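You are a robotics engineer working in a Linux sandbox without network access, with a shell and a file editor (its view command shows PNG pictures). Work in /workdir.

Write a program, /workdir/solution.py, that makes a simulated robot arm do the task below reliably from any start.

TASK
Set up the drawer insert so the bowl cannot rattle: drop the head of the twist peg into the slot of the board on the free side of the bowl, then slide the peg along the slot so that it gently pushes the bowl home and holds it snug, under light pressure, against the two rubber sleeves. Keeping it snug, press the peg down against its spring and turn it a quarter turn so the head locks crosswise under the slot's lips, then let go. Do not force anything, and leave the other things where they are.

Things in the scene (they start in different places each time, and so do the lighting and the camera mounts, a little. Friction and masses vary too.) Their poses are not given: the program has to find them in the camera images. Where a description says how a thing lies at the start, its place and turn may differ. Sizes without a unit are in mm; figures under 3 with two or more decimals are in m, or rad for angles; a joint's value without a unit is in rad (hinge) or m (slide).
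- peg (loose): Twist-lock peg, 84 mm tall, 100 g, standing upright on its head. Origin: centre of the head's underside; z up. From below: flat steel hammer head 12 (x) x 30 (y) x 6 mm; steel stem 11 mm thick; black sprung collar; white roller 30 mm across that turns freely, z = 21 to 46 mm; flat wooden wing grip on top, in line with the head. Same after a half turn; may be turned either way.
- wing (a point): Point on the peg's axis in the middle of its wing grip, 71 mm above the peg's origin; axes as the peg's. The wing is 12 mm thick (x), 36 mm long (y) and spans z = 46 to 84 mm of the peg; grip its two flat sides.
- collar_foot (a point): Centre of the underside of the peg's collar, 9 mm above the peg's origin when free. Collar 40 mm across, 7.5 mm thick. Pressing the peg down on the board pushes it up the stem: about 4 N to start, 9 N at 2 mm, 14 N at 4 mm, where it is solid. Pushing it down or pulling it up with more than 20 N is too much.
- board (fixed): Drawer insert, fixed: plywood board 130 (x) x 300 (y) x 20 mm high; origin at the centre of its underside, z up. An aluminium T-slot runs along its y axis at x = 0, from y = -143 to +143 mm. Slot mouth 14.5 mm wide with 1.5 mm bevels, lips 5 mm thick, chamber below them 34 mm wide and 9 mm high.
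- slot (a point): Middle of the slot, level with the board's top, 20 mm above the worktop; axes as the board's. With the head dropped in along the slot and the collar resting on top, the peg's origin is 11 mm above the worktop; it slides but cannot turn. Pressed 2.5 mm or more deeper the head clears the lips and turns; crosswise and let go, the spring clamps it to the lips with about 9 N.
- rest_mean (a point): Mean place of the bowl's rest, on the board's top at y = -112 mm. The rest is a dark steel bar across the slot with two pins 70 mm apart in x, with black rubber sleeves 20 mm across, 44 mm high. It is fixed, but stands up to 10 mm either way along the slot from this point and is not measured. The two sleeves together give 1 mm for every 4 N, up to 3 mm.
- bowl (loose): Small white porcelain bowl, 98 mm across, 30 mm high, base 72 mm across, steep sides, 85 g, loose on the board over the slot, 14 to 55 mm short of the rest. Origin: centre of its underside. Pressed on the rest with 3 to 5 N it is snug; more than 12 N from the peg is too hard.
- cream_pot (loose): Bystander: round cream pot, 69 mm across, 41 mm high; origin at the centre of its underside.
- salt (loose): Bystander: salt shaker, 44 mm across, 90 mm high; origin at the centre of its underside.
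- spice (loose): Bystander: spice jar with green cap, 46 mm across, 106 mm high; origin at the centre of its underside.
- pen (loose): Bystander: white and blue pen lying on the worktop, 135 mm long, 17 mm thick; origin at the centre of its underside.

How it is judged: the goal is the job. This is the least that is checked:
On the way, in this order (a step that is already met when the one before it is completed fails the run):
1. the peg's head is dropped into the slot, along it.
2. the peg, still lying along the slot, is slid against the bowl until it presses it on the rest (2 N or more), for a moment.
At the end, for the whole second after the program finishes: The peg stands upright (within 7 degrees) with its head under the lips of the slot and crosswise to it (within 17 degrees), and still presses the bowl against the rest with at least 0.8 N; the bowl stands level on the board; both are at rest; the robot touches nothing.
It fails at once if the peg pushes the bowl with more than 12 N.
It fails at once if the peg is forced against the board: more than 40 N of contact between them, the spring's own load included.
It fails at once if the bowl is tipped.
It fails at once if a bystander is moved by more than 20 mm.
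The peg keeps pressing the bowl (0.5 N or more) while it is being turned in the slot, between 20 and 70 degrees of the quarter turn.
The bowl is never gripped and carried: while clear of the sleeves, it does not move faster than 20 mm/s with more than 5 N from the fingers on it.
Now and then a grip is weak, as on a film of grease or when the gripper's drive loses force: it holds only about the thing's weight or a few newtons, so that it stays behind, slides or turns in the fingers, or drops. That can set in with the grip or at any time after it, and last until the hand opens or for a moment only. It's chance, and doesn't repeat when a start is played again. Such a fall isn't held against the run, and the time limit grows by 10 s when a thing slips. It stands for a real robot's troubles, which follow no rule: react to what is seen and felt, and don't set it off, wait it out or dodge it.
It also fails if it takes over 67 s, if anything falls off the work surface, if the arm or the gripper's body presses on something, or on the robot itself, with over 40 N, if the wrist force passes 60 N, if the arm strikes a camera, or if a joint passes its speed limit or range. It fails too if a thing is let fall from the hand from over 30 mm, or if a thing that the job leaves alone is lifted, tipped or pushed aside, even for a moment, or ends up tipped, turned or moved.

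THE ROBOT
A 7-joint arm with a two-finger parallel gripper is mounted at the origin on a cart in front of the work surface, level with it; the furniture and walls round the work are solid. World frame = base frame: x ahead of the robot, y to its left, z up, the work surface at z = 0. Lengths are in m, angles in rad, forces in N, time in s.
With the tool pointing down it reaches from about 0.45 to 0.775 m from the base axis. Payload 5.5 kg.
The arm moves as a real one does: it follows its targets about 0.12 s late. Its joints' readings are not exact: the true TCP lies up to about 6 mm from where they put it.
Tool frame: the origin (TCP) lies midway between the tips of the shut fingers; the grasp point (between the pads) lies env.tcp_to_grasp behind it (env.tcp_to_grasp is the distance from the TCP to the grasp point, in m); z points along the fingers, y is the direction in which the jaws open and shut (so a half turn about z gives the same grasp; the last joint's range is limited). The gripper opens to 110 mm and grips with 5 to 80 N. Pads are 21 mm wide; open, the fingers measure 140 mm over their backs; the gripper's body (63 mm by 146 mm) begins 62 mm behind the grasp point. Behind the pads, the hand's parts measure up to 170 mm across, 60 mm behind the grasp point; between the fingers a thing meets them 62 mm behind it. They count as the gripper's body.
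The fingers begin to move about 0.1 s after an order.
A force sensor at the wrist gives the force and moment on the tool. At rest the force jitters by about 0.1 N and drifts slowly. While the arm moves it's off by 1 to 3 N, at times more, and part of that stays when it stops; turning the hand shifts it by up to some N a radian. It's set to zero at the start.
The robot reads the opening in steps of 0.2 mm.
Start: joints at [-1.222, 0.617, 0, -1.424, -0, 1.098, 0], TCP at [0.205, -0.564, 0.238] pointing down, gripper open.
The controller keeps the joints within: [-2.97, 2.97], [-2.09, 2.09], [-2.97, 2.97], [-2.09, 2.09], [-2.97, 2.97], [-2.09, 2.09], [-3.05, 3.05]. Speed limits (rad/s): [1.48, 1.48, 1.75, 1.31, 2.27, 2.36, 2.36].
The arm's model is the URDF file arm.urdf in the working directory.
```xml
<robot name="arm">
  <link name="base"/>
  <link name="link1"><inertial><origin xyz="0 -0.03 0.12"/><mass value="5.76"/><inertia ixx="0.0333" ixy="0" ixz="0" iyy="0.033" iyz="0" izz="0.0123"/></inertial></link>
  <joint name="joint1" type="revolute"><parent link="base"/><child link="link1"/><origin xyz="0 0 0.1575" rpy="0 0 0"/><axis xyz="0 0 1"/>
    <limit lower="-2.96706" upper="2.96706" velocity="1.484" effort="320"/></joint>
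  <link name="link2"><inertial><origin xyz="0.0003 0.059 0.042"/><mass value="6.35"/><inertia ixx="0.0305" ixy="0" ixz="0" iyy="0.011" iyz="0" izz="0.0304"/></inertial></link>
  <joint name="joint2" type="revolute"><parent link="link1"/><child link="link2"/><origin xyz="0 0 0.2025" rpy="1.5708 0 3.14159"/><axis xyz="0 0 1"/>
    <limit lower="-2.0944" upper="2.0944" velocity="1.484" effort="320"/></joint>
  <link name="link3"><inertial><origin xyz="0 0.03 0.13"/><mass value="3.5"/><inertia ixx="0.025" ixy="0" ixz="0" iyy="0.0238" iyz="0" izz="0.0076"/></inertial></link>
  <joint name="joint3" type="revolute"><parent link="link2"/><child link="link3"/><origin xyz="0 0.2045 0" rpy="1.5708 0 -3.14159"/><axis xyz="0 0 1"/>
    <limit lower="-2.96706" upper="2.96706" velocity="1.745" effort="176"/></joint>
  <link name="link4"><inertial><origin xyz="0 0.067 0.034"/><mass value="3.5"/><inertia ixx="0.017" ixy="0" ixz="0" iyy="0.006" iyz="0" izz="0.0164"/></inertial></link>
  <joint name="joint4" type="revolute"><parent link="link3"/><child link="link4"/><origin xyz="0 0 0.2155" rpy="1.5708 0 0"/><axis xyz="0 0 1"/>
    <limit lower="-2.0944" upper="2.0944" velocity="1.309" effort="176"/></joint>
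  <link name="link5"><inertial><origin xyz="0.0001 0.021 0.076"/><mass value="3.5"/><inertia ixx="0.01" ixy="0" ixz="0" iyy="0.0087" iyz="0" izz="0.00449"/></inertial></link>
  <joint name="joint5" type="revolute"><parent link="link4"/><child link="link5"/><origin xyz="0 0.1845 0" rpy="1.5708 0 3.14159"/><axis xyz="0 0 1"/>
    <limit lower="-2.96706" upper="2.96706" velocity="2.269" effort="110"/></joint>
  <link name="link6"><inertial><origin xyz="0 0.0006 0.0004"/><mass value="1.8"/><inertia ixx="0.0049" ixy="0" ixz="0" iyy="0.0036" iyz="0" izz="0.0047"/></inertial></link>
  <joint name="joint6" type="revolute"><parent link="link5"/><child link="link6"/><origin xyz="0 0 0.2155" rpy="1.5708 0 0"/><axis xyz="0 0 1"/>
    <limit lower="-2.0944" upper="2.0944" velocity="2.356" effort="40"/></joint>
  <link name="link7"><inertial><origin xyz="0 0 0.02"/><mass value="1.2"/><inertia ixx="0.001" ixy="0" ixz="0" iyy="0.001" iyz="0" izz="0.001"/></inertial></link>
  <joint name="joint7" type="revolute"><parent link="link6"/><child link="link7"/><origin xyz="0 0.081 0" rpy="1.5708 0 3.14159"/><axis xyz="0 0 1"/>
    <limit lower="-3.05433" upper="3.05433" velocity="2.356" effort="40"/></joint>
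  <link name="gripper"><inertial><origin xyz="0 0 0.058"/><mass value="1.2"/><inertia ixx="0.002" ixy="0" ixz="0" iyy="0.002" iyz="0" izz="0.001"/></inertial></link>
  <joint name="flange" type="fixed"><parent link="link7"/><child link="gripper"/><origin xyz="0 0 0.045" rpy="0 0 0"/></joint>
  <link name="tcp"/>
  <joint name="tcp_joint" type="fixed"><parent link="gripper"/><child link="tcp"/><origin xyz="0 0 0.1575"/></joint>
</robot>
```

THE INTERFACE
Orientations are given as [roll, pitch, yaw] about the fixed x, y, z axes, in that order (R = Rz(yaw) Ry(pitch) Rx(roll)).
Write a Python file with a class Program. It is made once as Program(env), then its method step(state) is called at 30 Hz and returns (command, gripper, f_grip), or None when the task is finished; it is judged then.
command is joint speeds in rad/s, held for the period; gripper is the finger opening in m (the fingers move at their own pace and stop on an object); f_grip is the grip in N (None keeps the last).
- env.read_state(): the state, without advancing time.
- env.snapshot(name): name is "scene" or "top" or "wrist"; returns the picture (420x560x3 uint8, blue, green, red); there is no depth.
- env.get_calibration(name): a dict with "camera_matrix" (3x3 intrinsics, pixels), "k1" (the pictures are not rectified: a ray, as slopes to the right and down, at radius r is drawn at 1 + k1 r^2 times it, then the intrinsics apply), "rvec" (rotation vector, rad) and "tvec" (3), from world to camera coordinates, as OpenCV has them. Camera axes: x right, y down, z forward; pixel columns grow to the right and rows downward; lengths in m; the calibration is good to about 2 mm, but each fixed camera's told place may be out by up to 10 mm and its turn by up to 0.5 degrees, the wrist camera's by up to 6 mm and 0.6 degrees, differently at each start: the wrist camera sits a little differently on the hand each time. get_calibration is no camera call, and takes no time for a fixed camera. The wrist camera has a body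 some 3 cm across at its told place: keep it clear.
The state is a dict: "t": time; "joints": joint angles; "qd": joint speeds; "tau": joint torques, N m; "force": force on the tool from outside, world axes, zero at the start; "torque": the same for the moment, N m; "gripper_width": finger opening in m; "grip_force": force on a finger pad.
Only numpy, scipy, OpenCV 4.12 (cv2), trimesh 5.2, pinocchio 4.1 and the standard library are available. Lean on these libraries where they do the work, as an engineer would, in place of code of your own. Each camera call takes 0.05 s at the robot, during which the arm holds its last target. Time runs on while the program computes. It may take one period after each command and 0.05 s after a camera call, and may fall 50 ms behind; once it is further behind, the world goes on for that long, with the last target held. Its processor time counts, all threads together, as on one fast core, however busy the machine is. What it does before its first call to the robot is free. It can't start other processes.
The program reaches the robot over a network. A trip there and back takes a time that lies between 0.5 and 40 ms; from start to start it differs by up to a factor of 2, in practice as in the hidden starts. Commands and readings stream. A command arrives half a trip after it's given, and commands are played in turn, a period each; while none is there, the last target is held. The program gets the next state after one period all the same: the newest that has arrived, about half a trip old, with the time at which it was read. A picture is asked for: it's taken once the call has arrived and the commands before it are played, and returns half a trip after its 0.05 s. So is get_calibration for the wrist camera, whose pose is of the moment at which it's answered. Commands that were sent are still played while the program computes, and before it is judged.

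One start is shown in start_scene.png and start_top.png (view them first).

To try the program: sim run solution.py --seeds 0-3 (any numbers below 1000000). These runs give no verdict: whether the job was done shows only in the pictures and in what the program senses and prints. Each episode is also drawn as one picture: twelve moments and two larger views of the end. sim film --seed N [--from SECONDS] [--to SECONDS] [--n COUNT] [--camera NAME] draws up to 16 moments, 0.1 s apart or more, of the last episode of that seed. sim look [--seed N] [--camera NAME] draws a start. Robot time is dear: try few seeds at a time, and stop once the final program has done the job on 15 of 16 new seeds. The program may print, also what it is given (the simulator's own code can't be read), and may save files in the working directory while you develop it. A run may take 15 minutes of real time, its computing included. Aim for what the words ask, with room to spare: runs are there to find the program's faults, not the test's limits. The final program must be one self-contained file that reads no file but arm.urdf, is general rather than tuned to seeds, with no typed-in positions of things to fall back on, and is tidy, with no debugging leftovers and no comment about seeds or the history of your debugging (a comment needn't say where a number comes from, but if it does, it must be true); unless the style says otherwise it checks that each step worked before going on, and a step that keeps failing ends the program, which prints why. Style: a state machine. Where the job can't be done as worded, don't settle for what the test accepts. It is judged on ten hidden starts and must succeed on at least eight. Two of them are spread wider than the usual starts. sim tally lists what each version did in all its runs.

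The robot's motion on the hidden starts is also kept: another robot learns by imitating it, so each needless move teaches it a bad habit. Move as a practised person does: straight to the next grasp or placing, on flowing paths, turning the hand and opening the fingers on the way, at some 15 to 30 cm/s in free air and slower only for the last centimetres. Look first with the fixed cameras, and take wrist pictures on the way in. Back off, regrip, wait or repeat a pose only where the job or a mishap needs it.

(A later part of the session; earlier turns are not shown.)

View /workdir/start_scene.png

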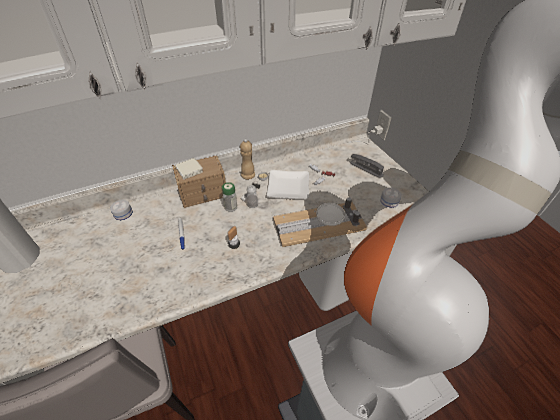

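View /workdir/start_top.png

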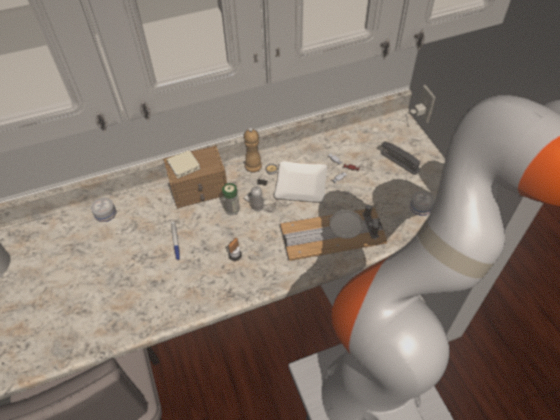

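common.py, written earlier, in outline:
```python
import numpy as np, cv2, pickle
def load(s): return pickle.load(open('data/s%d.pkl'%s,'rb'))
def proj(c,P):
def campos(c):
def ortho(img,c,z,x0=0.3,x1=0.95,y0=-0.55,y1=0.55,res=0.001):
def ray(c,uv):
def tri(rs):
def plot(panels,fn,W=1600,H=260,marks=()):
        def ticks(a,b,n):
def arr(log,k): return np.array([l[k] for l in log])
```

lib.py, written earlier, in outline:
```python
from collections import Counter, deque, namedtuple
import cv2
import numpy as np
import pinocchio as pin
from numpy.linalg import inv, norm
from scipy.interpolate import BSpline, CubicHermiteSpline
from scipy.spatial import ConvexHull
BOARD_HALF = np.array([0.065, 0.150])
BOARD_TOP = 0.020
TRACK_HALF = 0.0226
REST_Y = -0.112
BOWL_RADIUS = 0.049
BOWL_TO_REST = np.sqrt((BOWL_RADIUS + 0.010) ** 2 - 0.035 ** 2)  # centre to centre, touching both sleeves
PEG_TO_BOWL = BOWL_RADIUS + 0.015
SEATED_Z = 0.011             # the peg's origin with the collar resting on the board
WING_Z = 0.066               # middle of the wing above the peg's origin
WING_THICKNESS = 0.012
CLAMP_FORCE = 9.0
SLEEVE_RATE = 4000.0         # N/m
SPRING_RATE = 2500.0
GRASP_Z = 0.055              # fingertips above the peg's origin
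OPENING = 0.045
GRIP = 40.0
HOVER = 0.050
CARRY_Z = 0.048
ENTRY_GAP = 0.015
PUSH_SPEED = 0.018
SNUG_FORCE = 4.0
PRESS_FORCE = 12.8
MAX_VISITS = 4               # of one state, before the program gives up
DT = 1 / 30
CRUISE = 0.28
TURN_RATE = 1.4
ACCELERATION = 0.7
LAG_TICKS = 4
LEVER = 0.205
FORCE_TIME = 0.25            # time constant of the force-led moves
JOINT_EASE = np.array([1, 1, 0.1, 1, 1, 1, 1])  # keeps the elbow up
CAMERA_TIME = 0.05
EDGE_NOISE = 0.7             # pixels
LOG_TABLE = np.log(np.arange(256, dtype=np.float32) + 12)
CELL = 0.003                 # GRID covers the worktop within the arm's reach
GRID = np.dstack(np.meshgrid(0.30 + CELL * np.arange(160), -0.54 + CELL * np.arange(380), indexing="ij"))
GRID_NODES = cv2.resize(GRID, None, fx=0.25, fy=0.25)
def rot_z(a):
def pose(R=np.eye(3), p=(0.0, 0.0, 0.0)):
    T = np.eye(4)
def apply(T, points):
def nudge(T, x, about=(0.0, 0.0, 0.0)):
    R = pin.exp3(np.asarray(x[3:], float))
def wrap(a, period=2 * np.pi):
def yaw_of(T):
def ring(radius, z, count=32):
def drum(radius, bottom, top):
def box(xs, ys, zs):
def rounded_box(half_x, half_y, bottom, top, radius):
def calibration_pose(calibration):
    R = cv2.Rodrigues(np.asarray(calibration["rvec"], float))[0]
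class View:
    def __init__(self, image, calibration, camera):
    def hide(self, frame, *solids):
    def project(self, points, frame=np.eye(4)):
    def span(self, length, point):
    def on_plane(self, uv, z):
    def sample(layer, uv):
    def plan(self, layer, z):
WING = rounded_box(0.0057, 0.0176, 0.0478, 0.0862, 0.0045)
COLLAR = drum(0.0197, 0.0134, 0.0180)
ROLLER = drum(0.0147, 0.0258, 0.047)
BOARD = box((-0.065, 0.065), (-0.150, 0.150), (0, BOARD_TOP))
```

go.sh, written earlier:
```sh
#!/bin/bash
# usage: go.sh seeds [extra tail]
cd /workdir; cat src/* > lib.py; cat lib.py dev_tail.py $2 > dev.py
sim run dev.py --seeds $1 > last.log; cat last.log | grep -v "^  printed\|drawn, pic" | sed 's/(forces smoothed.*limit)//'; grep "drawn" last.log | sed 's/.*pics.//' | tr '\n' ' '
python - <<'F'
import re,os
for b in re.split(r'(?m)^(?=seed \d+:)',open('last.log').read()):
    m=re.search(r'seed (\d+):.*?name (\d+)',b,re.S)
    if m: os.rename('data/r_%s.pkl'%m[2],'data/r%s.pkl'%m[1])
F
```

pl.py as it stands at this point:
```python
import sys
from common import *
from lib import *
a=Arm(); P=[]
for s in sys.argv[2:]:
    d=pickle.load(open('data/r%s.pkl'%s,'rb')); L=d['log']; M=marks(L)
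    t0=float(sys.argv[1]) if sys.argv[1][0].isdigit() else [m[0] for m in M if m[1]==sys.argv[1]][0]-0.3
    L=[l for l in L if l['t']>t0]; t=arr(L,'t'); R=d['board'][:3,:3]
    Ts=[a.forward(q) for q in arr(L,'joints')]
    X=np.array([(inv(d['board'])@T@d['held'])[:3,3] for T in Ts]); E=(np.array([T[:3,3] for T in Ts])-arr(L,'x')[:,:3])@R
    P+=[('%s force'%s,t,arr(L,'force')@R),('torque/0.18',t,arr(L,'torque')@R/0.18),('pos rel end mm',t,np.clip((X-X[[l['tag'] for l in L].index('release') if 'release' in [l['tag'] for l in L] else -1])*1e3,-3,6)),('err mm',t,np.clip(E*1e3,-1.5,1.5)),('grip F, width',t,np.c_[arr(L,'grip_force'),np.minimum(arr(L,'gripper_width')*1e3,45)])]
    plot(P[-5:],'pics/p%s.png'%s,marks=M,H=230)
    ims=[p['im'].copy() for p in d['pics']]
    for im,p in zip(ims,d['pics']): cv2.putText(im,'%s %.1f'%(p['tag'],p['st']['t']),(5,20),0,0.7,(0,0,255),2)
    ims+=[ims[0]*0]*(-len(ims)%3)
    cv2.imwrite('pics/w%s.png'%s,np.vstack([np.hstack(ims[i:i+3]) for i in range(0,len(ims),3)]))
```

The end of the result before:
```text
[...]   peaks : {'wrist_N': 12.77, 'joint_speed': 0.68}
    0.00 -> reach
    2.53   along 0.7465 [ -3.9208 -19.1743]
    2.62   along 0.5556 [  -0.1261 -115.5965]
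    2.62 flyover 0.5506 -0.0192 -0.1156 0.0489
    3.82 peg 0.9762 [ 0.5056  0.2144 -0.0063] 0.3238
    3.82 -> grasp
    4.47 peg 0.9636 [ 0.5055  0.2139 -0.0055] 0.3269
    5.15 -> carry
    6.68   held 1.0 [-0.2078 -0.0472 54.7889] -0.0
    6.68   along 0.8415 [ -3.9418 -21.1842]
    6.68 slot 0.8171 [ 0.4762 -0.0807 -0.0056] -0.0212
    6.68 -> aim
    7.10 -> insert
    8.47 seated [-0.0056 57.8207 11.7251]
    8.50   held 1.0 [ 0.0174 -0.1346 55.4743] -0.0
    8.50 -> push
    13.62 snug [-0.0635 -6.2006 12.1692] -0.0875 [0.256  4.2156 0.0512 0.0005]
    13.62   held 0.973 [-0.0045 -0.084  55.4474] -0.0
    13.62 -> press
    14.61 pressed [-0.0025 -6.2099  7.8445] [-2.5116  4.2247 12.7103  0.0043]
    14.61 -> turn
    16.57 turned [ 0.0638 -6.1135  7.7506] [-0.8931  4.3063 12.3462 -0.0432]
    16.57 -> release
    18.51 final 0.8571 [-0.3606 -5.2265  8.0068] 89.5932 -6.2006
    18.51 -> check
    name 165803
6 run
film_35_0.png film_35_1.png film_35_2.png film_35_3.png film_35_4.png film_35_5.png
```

```bash
cd /workdir; sed -i "s/t0=float(sys.argv\[1\])/t0=float(sys.argv[1])/" pl.py; python pl.py insert 0 3 5
```

View /workdir/pics/p0.png

View /workdir/pics/p3.png

View /workdir/pics/p5.png

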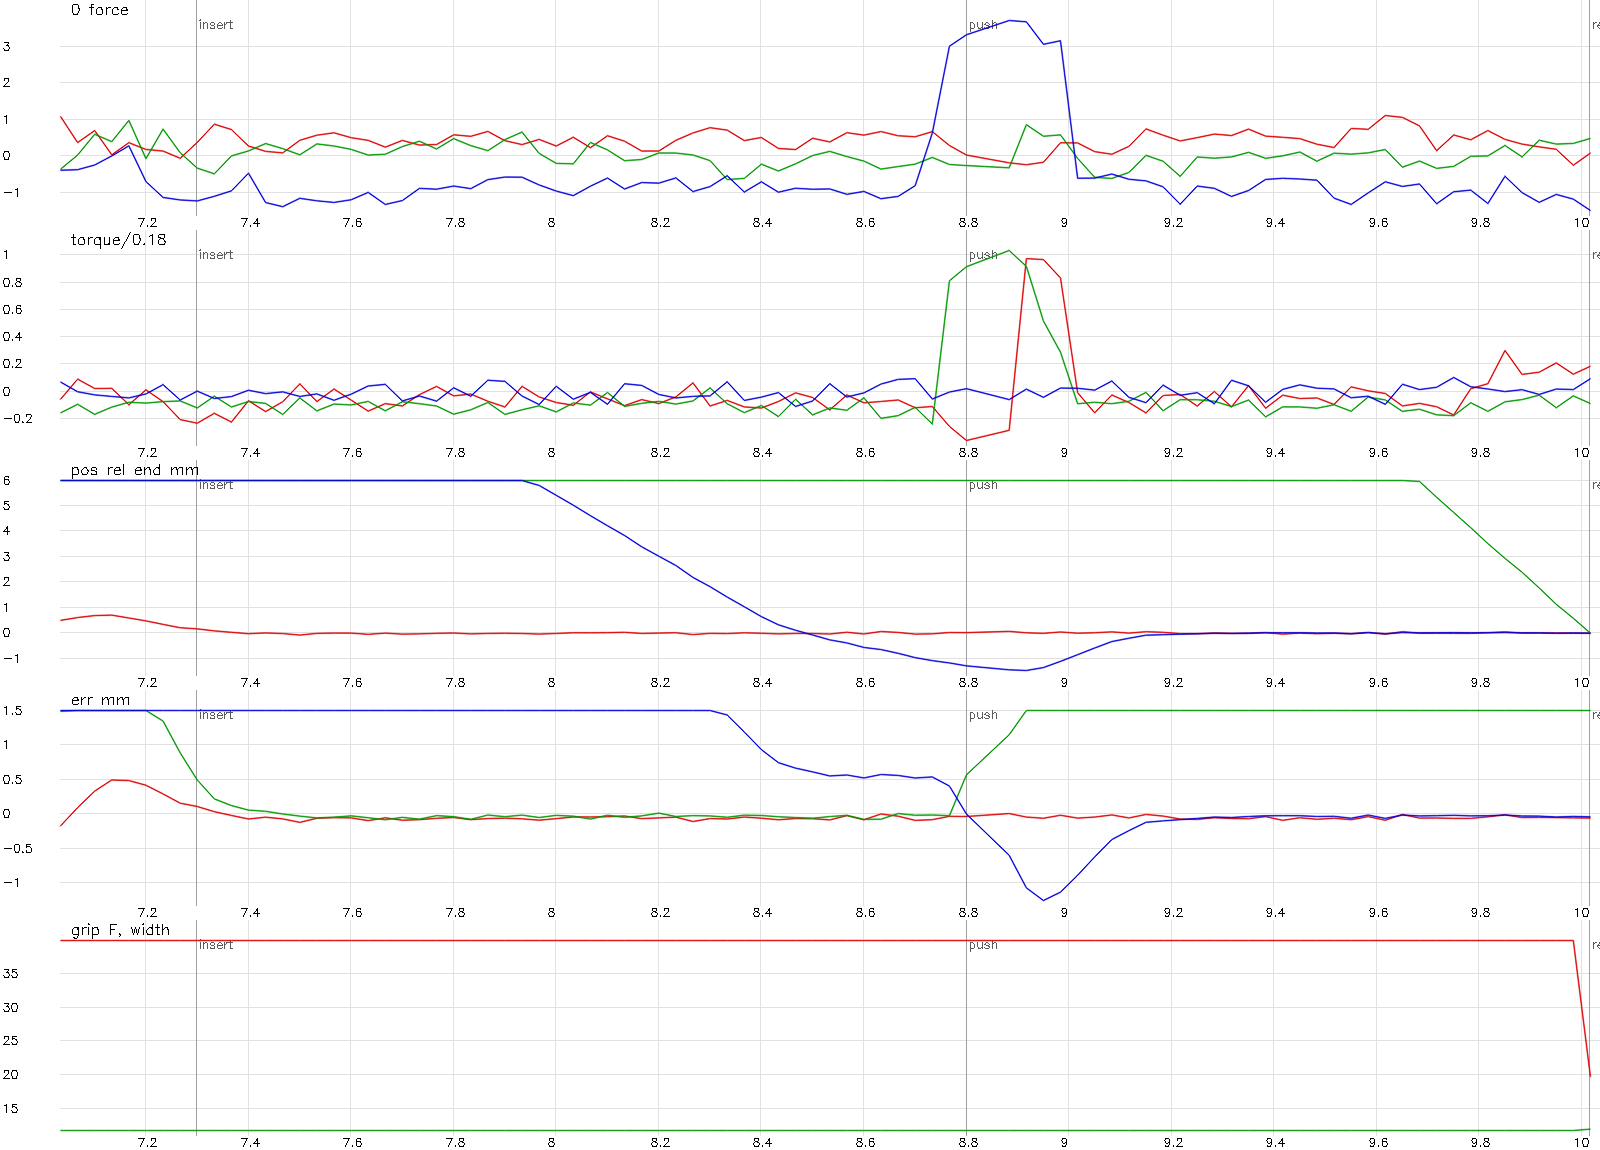

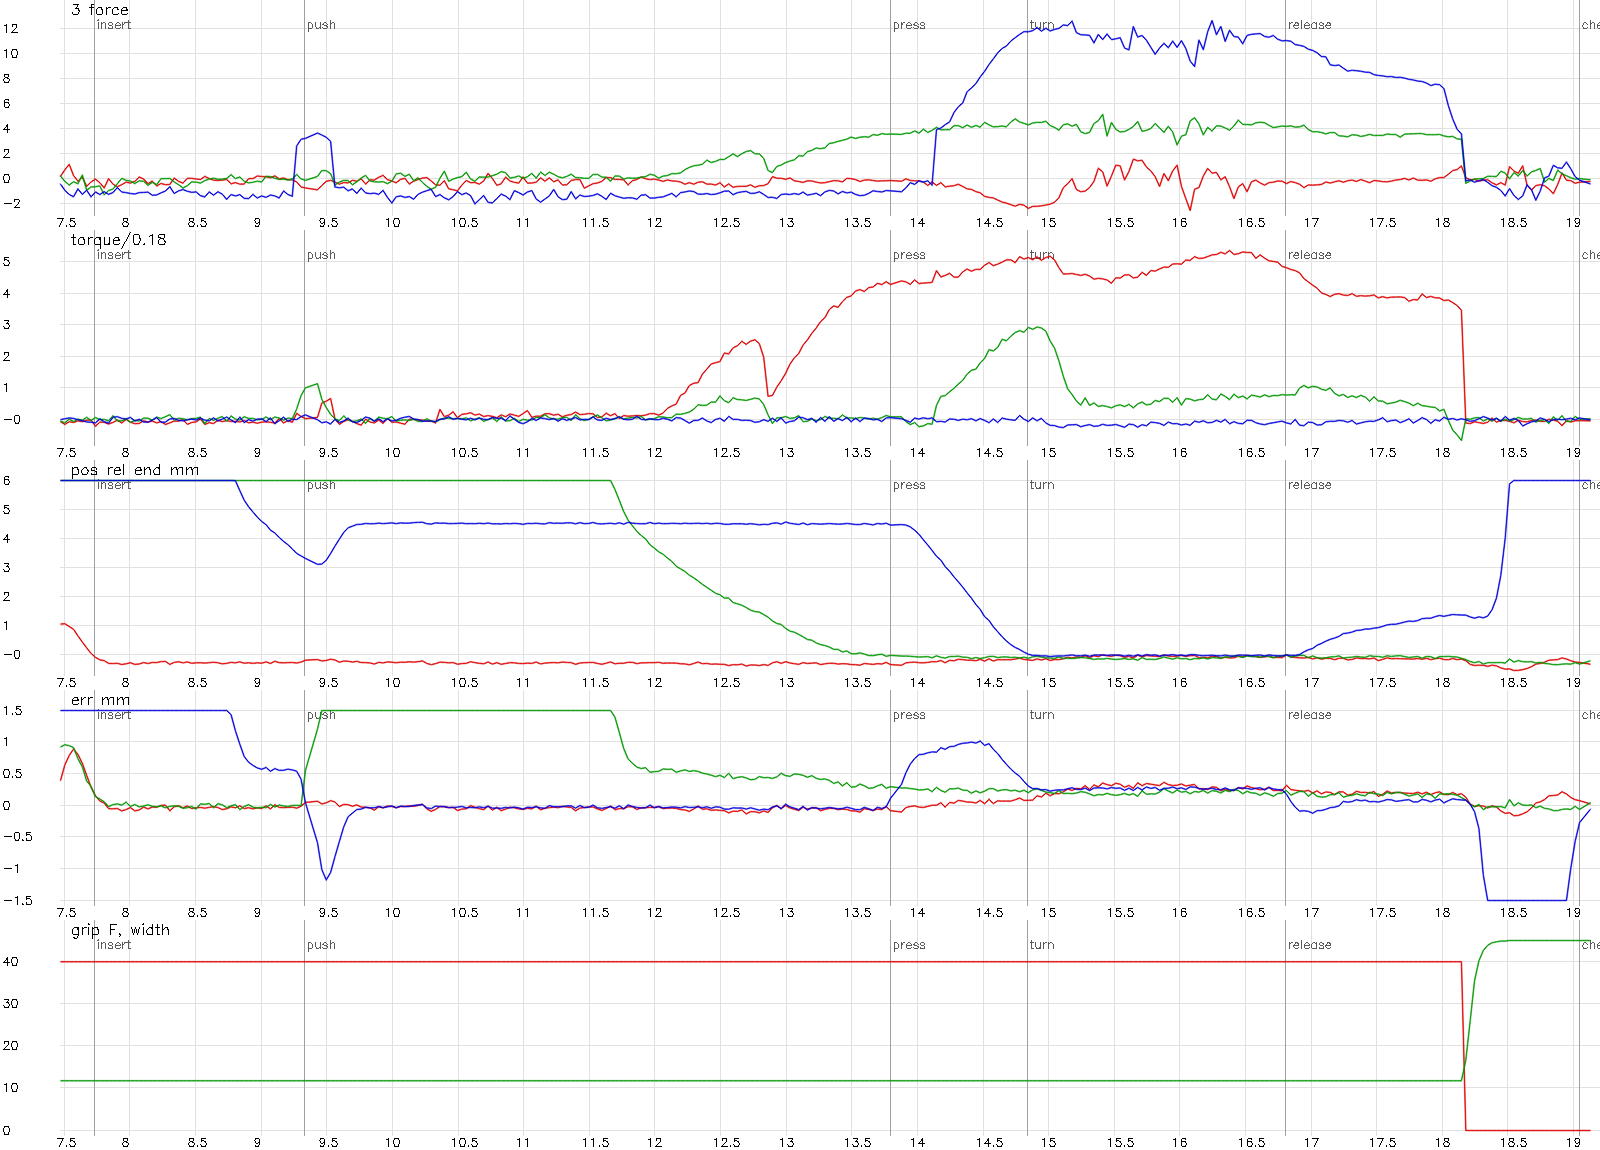

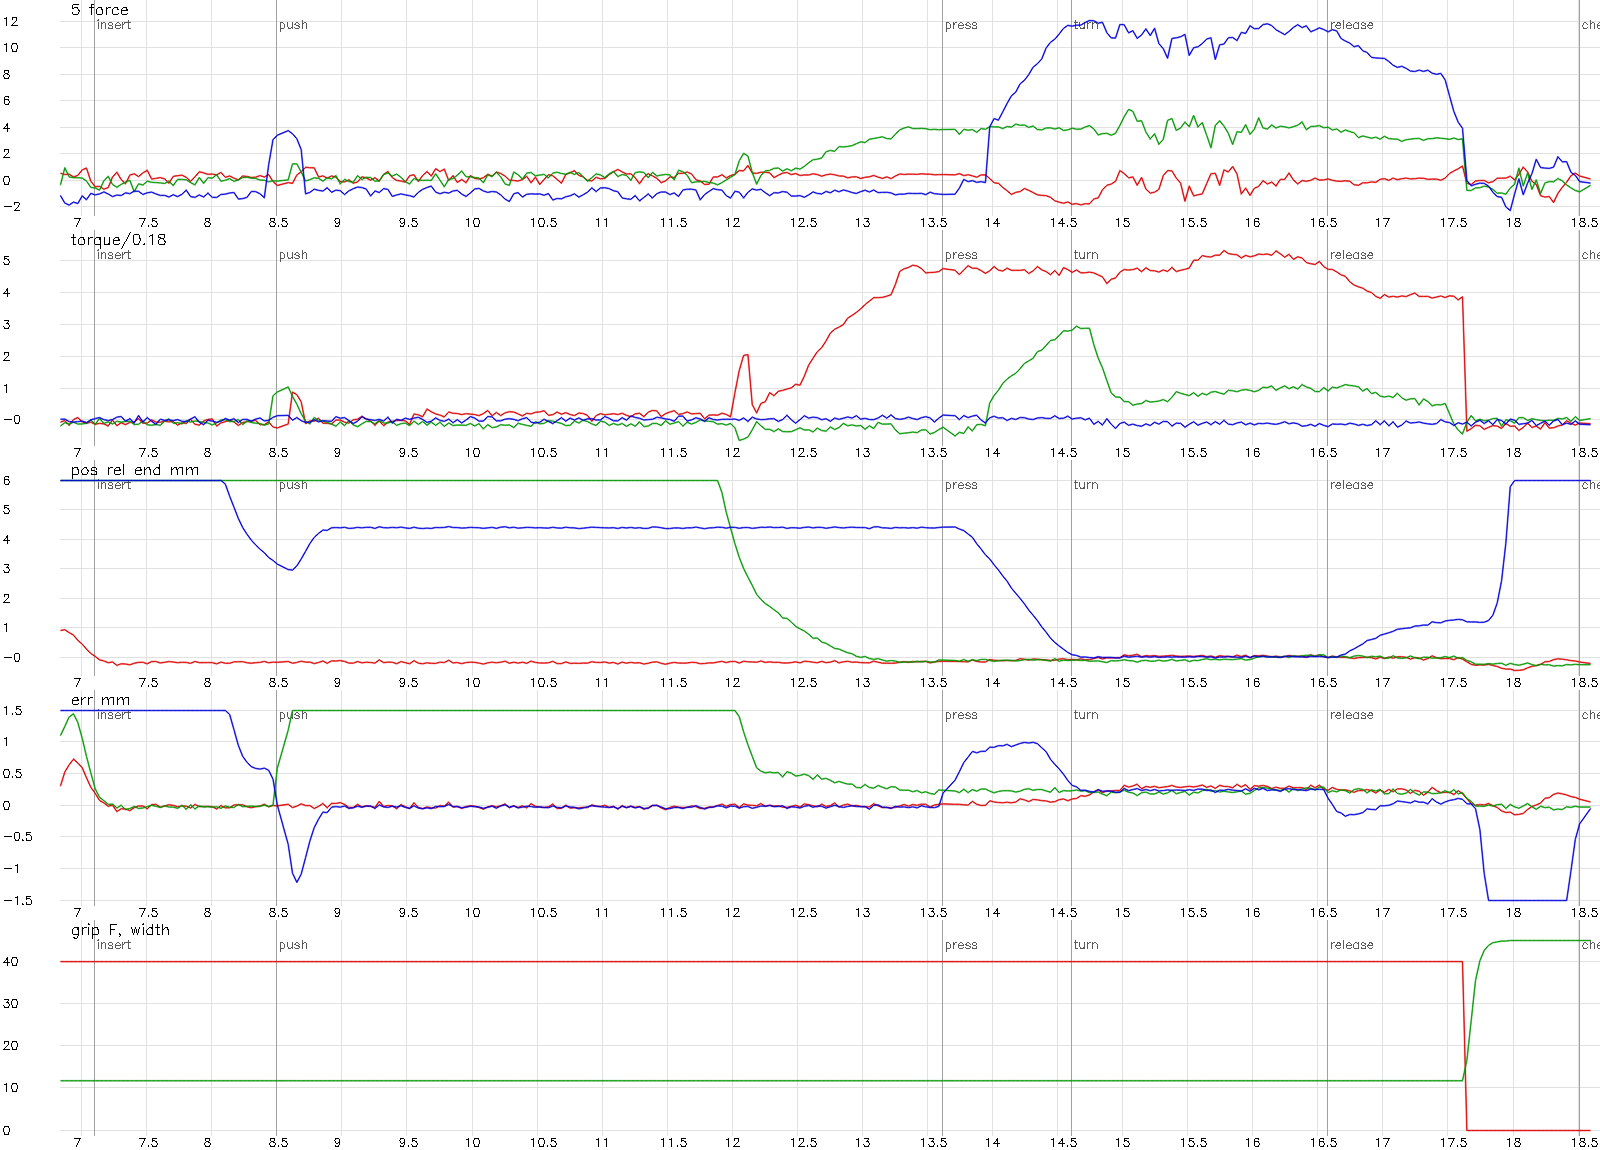

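```bash
cd /workdir; cat > rel_tail.py <<'E'
_Q=Program
class Program(_Q):
    def open_hand(s):
        s.look()
        yield from _Q.open_hand(s)
        yield from s.finish(wait=0.2); s.look()
        yield from s.finish(wait=2.0); s.look()
E
./go.sh 6-8 rel_tail.py | grep -v "along\|peg \|held\|->"
cat > t7.py <<'E'
import sys
from common import *
from lib import *
np.set_printoptions(precision=2,suppress=True,linewidth=150)
def views(s):
    d=pickle.load(open('data/r%s.pkl'%s,'rb'))
    for p in d['pics']:
        T=p['tool']; p['v']=View(p['im'],d['lens'],T@d['mount']); p['v'].hide(T,*hand_solids(p['st']['gripper_width']))
    return d
def draw(v,T,edges,o=None,k=1):
    if o is None: o=cv2.resize(cv2.convertScaleAbs(v.image,alpha=1.4),None,fx=k,fy=k,interpolation=cv2.INTER_CUBIC)
    for e in edges:
        for p in v.project(e.samples[:,0],T): cv2.circle(o,tuple(np.round((p+.5)*k-.5).astype(int)),max(1,k//3),(0,255,0),-1)
    return o
NOTE=lambda *a:0
import lib; lib.NOTE=NOTE
if __name__=='__main__':
  for s in sys.argv[1:]:
    d=views(s); ps=[p for p in d['pics'] if p['tag']=='release']
    if not ps: continue
    B=d['board']; by=float(ps[0]['bowl_y']); v0=ps[0]['v']
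    def shift(p,pt,h):
        c=v0.project(np.array(pt),B).astype(int); sl=np.s_[c[1]-h:c[1]+h,max(c[0]-h,0):c[0]+h]
        W=np.eye(2,3,dtype=np.float32)
        try: cc,W=cv2.findTransformECC(v0.warm[sl],p['v'].warm[sl],W,cv2.MOTION_TRANSLATION,(3,50,1e-5),None,3)
        except Exception: return np.array([9.,9])
        return shift_to_move(v0,B,pt,W[:,2])*1e3
    for p in ps[1:]:
        b=shift(p,(0.05,0.118,0.02),14) ; b2=shift(p,(0.05,0.0,0.02),12); bw=shift(p,(0.036,by+0.034,0.049),14)
        print(s,p['st']['t'],'screws',b,b2,'bowl',bw)
E
python t7.py 6 7 8
```

```text
seed 6: ran (21.84 s, 0.17 s of it while the program computed)
  peaks : {'wrist_N': 13.27, 'joint_speed': 0.68}
    3.02 flyover 0.5208 -0.0373 -0.1094 0.0246
    6.72 slot 0.8152 [ 0.4948  0.0142 -0.0056] -0.0383
    8.63 seated [ 0.0233 40.6959 11.196 ]
    12.85 snug [-0.0549 -1.3929 12.0819] -2.4201 [-0.1999  3.7863 -0.4559 -0.0082]
    13.87 pressed [ 0.0415 -1.3725  7.5847] [-2.6146  3.3707 12.7885 -0.012 ]
    15.83 turned [ 0.1497 -1.2847  7.4643] [-1.0844  4.3357 12.9149 -0.0151]
    20.45 final 0.7624 [-0.5182 -0.366   8.2876] 89.7348 -1.3929
    name 430842
seed 7: ran (21.47 s, 0.17 s of it while the program computed)
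  peaks : {'wrist_N': 12.67, 'joint_speed': 0.68}
    2.52 flyover 0.5515 -0.0309 -0.1058 0.0274
    6.95 slot 0.8222 [ 0.4536 -0.1155 -0.0056] -0.032
    8.83 seated [-0.0073 47.0193 11.3142]
    12.78 snug [-0.0948  3.4011 12.1273] -1.152 [-0.1048  3.8309  0.0737 -0.0086]
    13.80 pressed [0.0742 3.4105 7.7314] [-2.5973  3.8321 12.9191 -0.0128]
    15.77 turned [0.1869 3.4341 7.685 ] [-0.8775  4.2851 12.7716 -0.0438]
    20.09 final 0.7755 [-0.2306  4.0038  8.7981] 89.6252 3.4011
    name 542922
seed 8: ran (22.97 s, 0.18 s of it while the program computed)
  peaks : {'wrist_N': 13.2, 'joint_speed': 0.68}
    2.69 flyover 0.5771 -0.0304 -0.115 0.0371
    7.62 slot 0.8172 [ 0.4645 -0.0726 -0.0056] -0.0312
    9.47 seated [ 0.0319 47.754  11.3204]
    14.29 snug [-0.1739 -5.6749 12.1023] -1.3147 [-0.0055  3.7905  0.2219  0.005 ]
    15.34 pressed [-0.0256 -5.7298  7.5999] [-2.6475  4.5816 12.8767 -0.0055]
    17.31 turned [-0.0062 -5.6369  7.4938] [-1.1456  4.3546 13.3495 -0.012 ]
    21.59 final 0.8265 [-0.2585 -4.9744  8.4238] 89.2863 -5.6749
    name 618976
3 run
film_38_6.png film_38_7.png film_38_8.png 
6 17.6 screws [0.28 0.5 ] [0.3  0.31] bowl [0.53 0.63]
6 19.65 screws [0.31 0.51] [0.32 0.32] bowl [0.55 0.61]
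7 17.2417 screws [0.2  0.33] [0.24 0.25] bowl [0.42 0.48]
7 19.2917 screws [0.22 0.34] [0.26 0.26] bowl [0.46 0.48]
8 18.7417 screws [0.13 0.23] [0.1  0.23] bowl [0.34 0.44]
8 20.7917 screws [0.16 0.22] [0.13 0.22] bowl [0.37 0.43]
```

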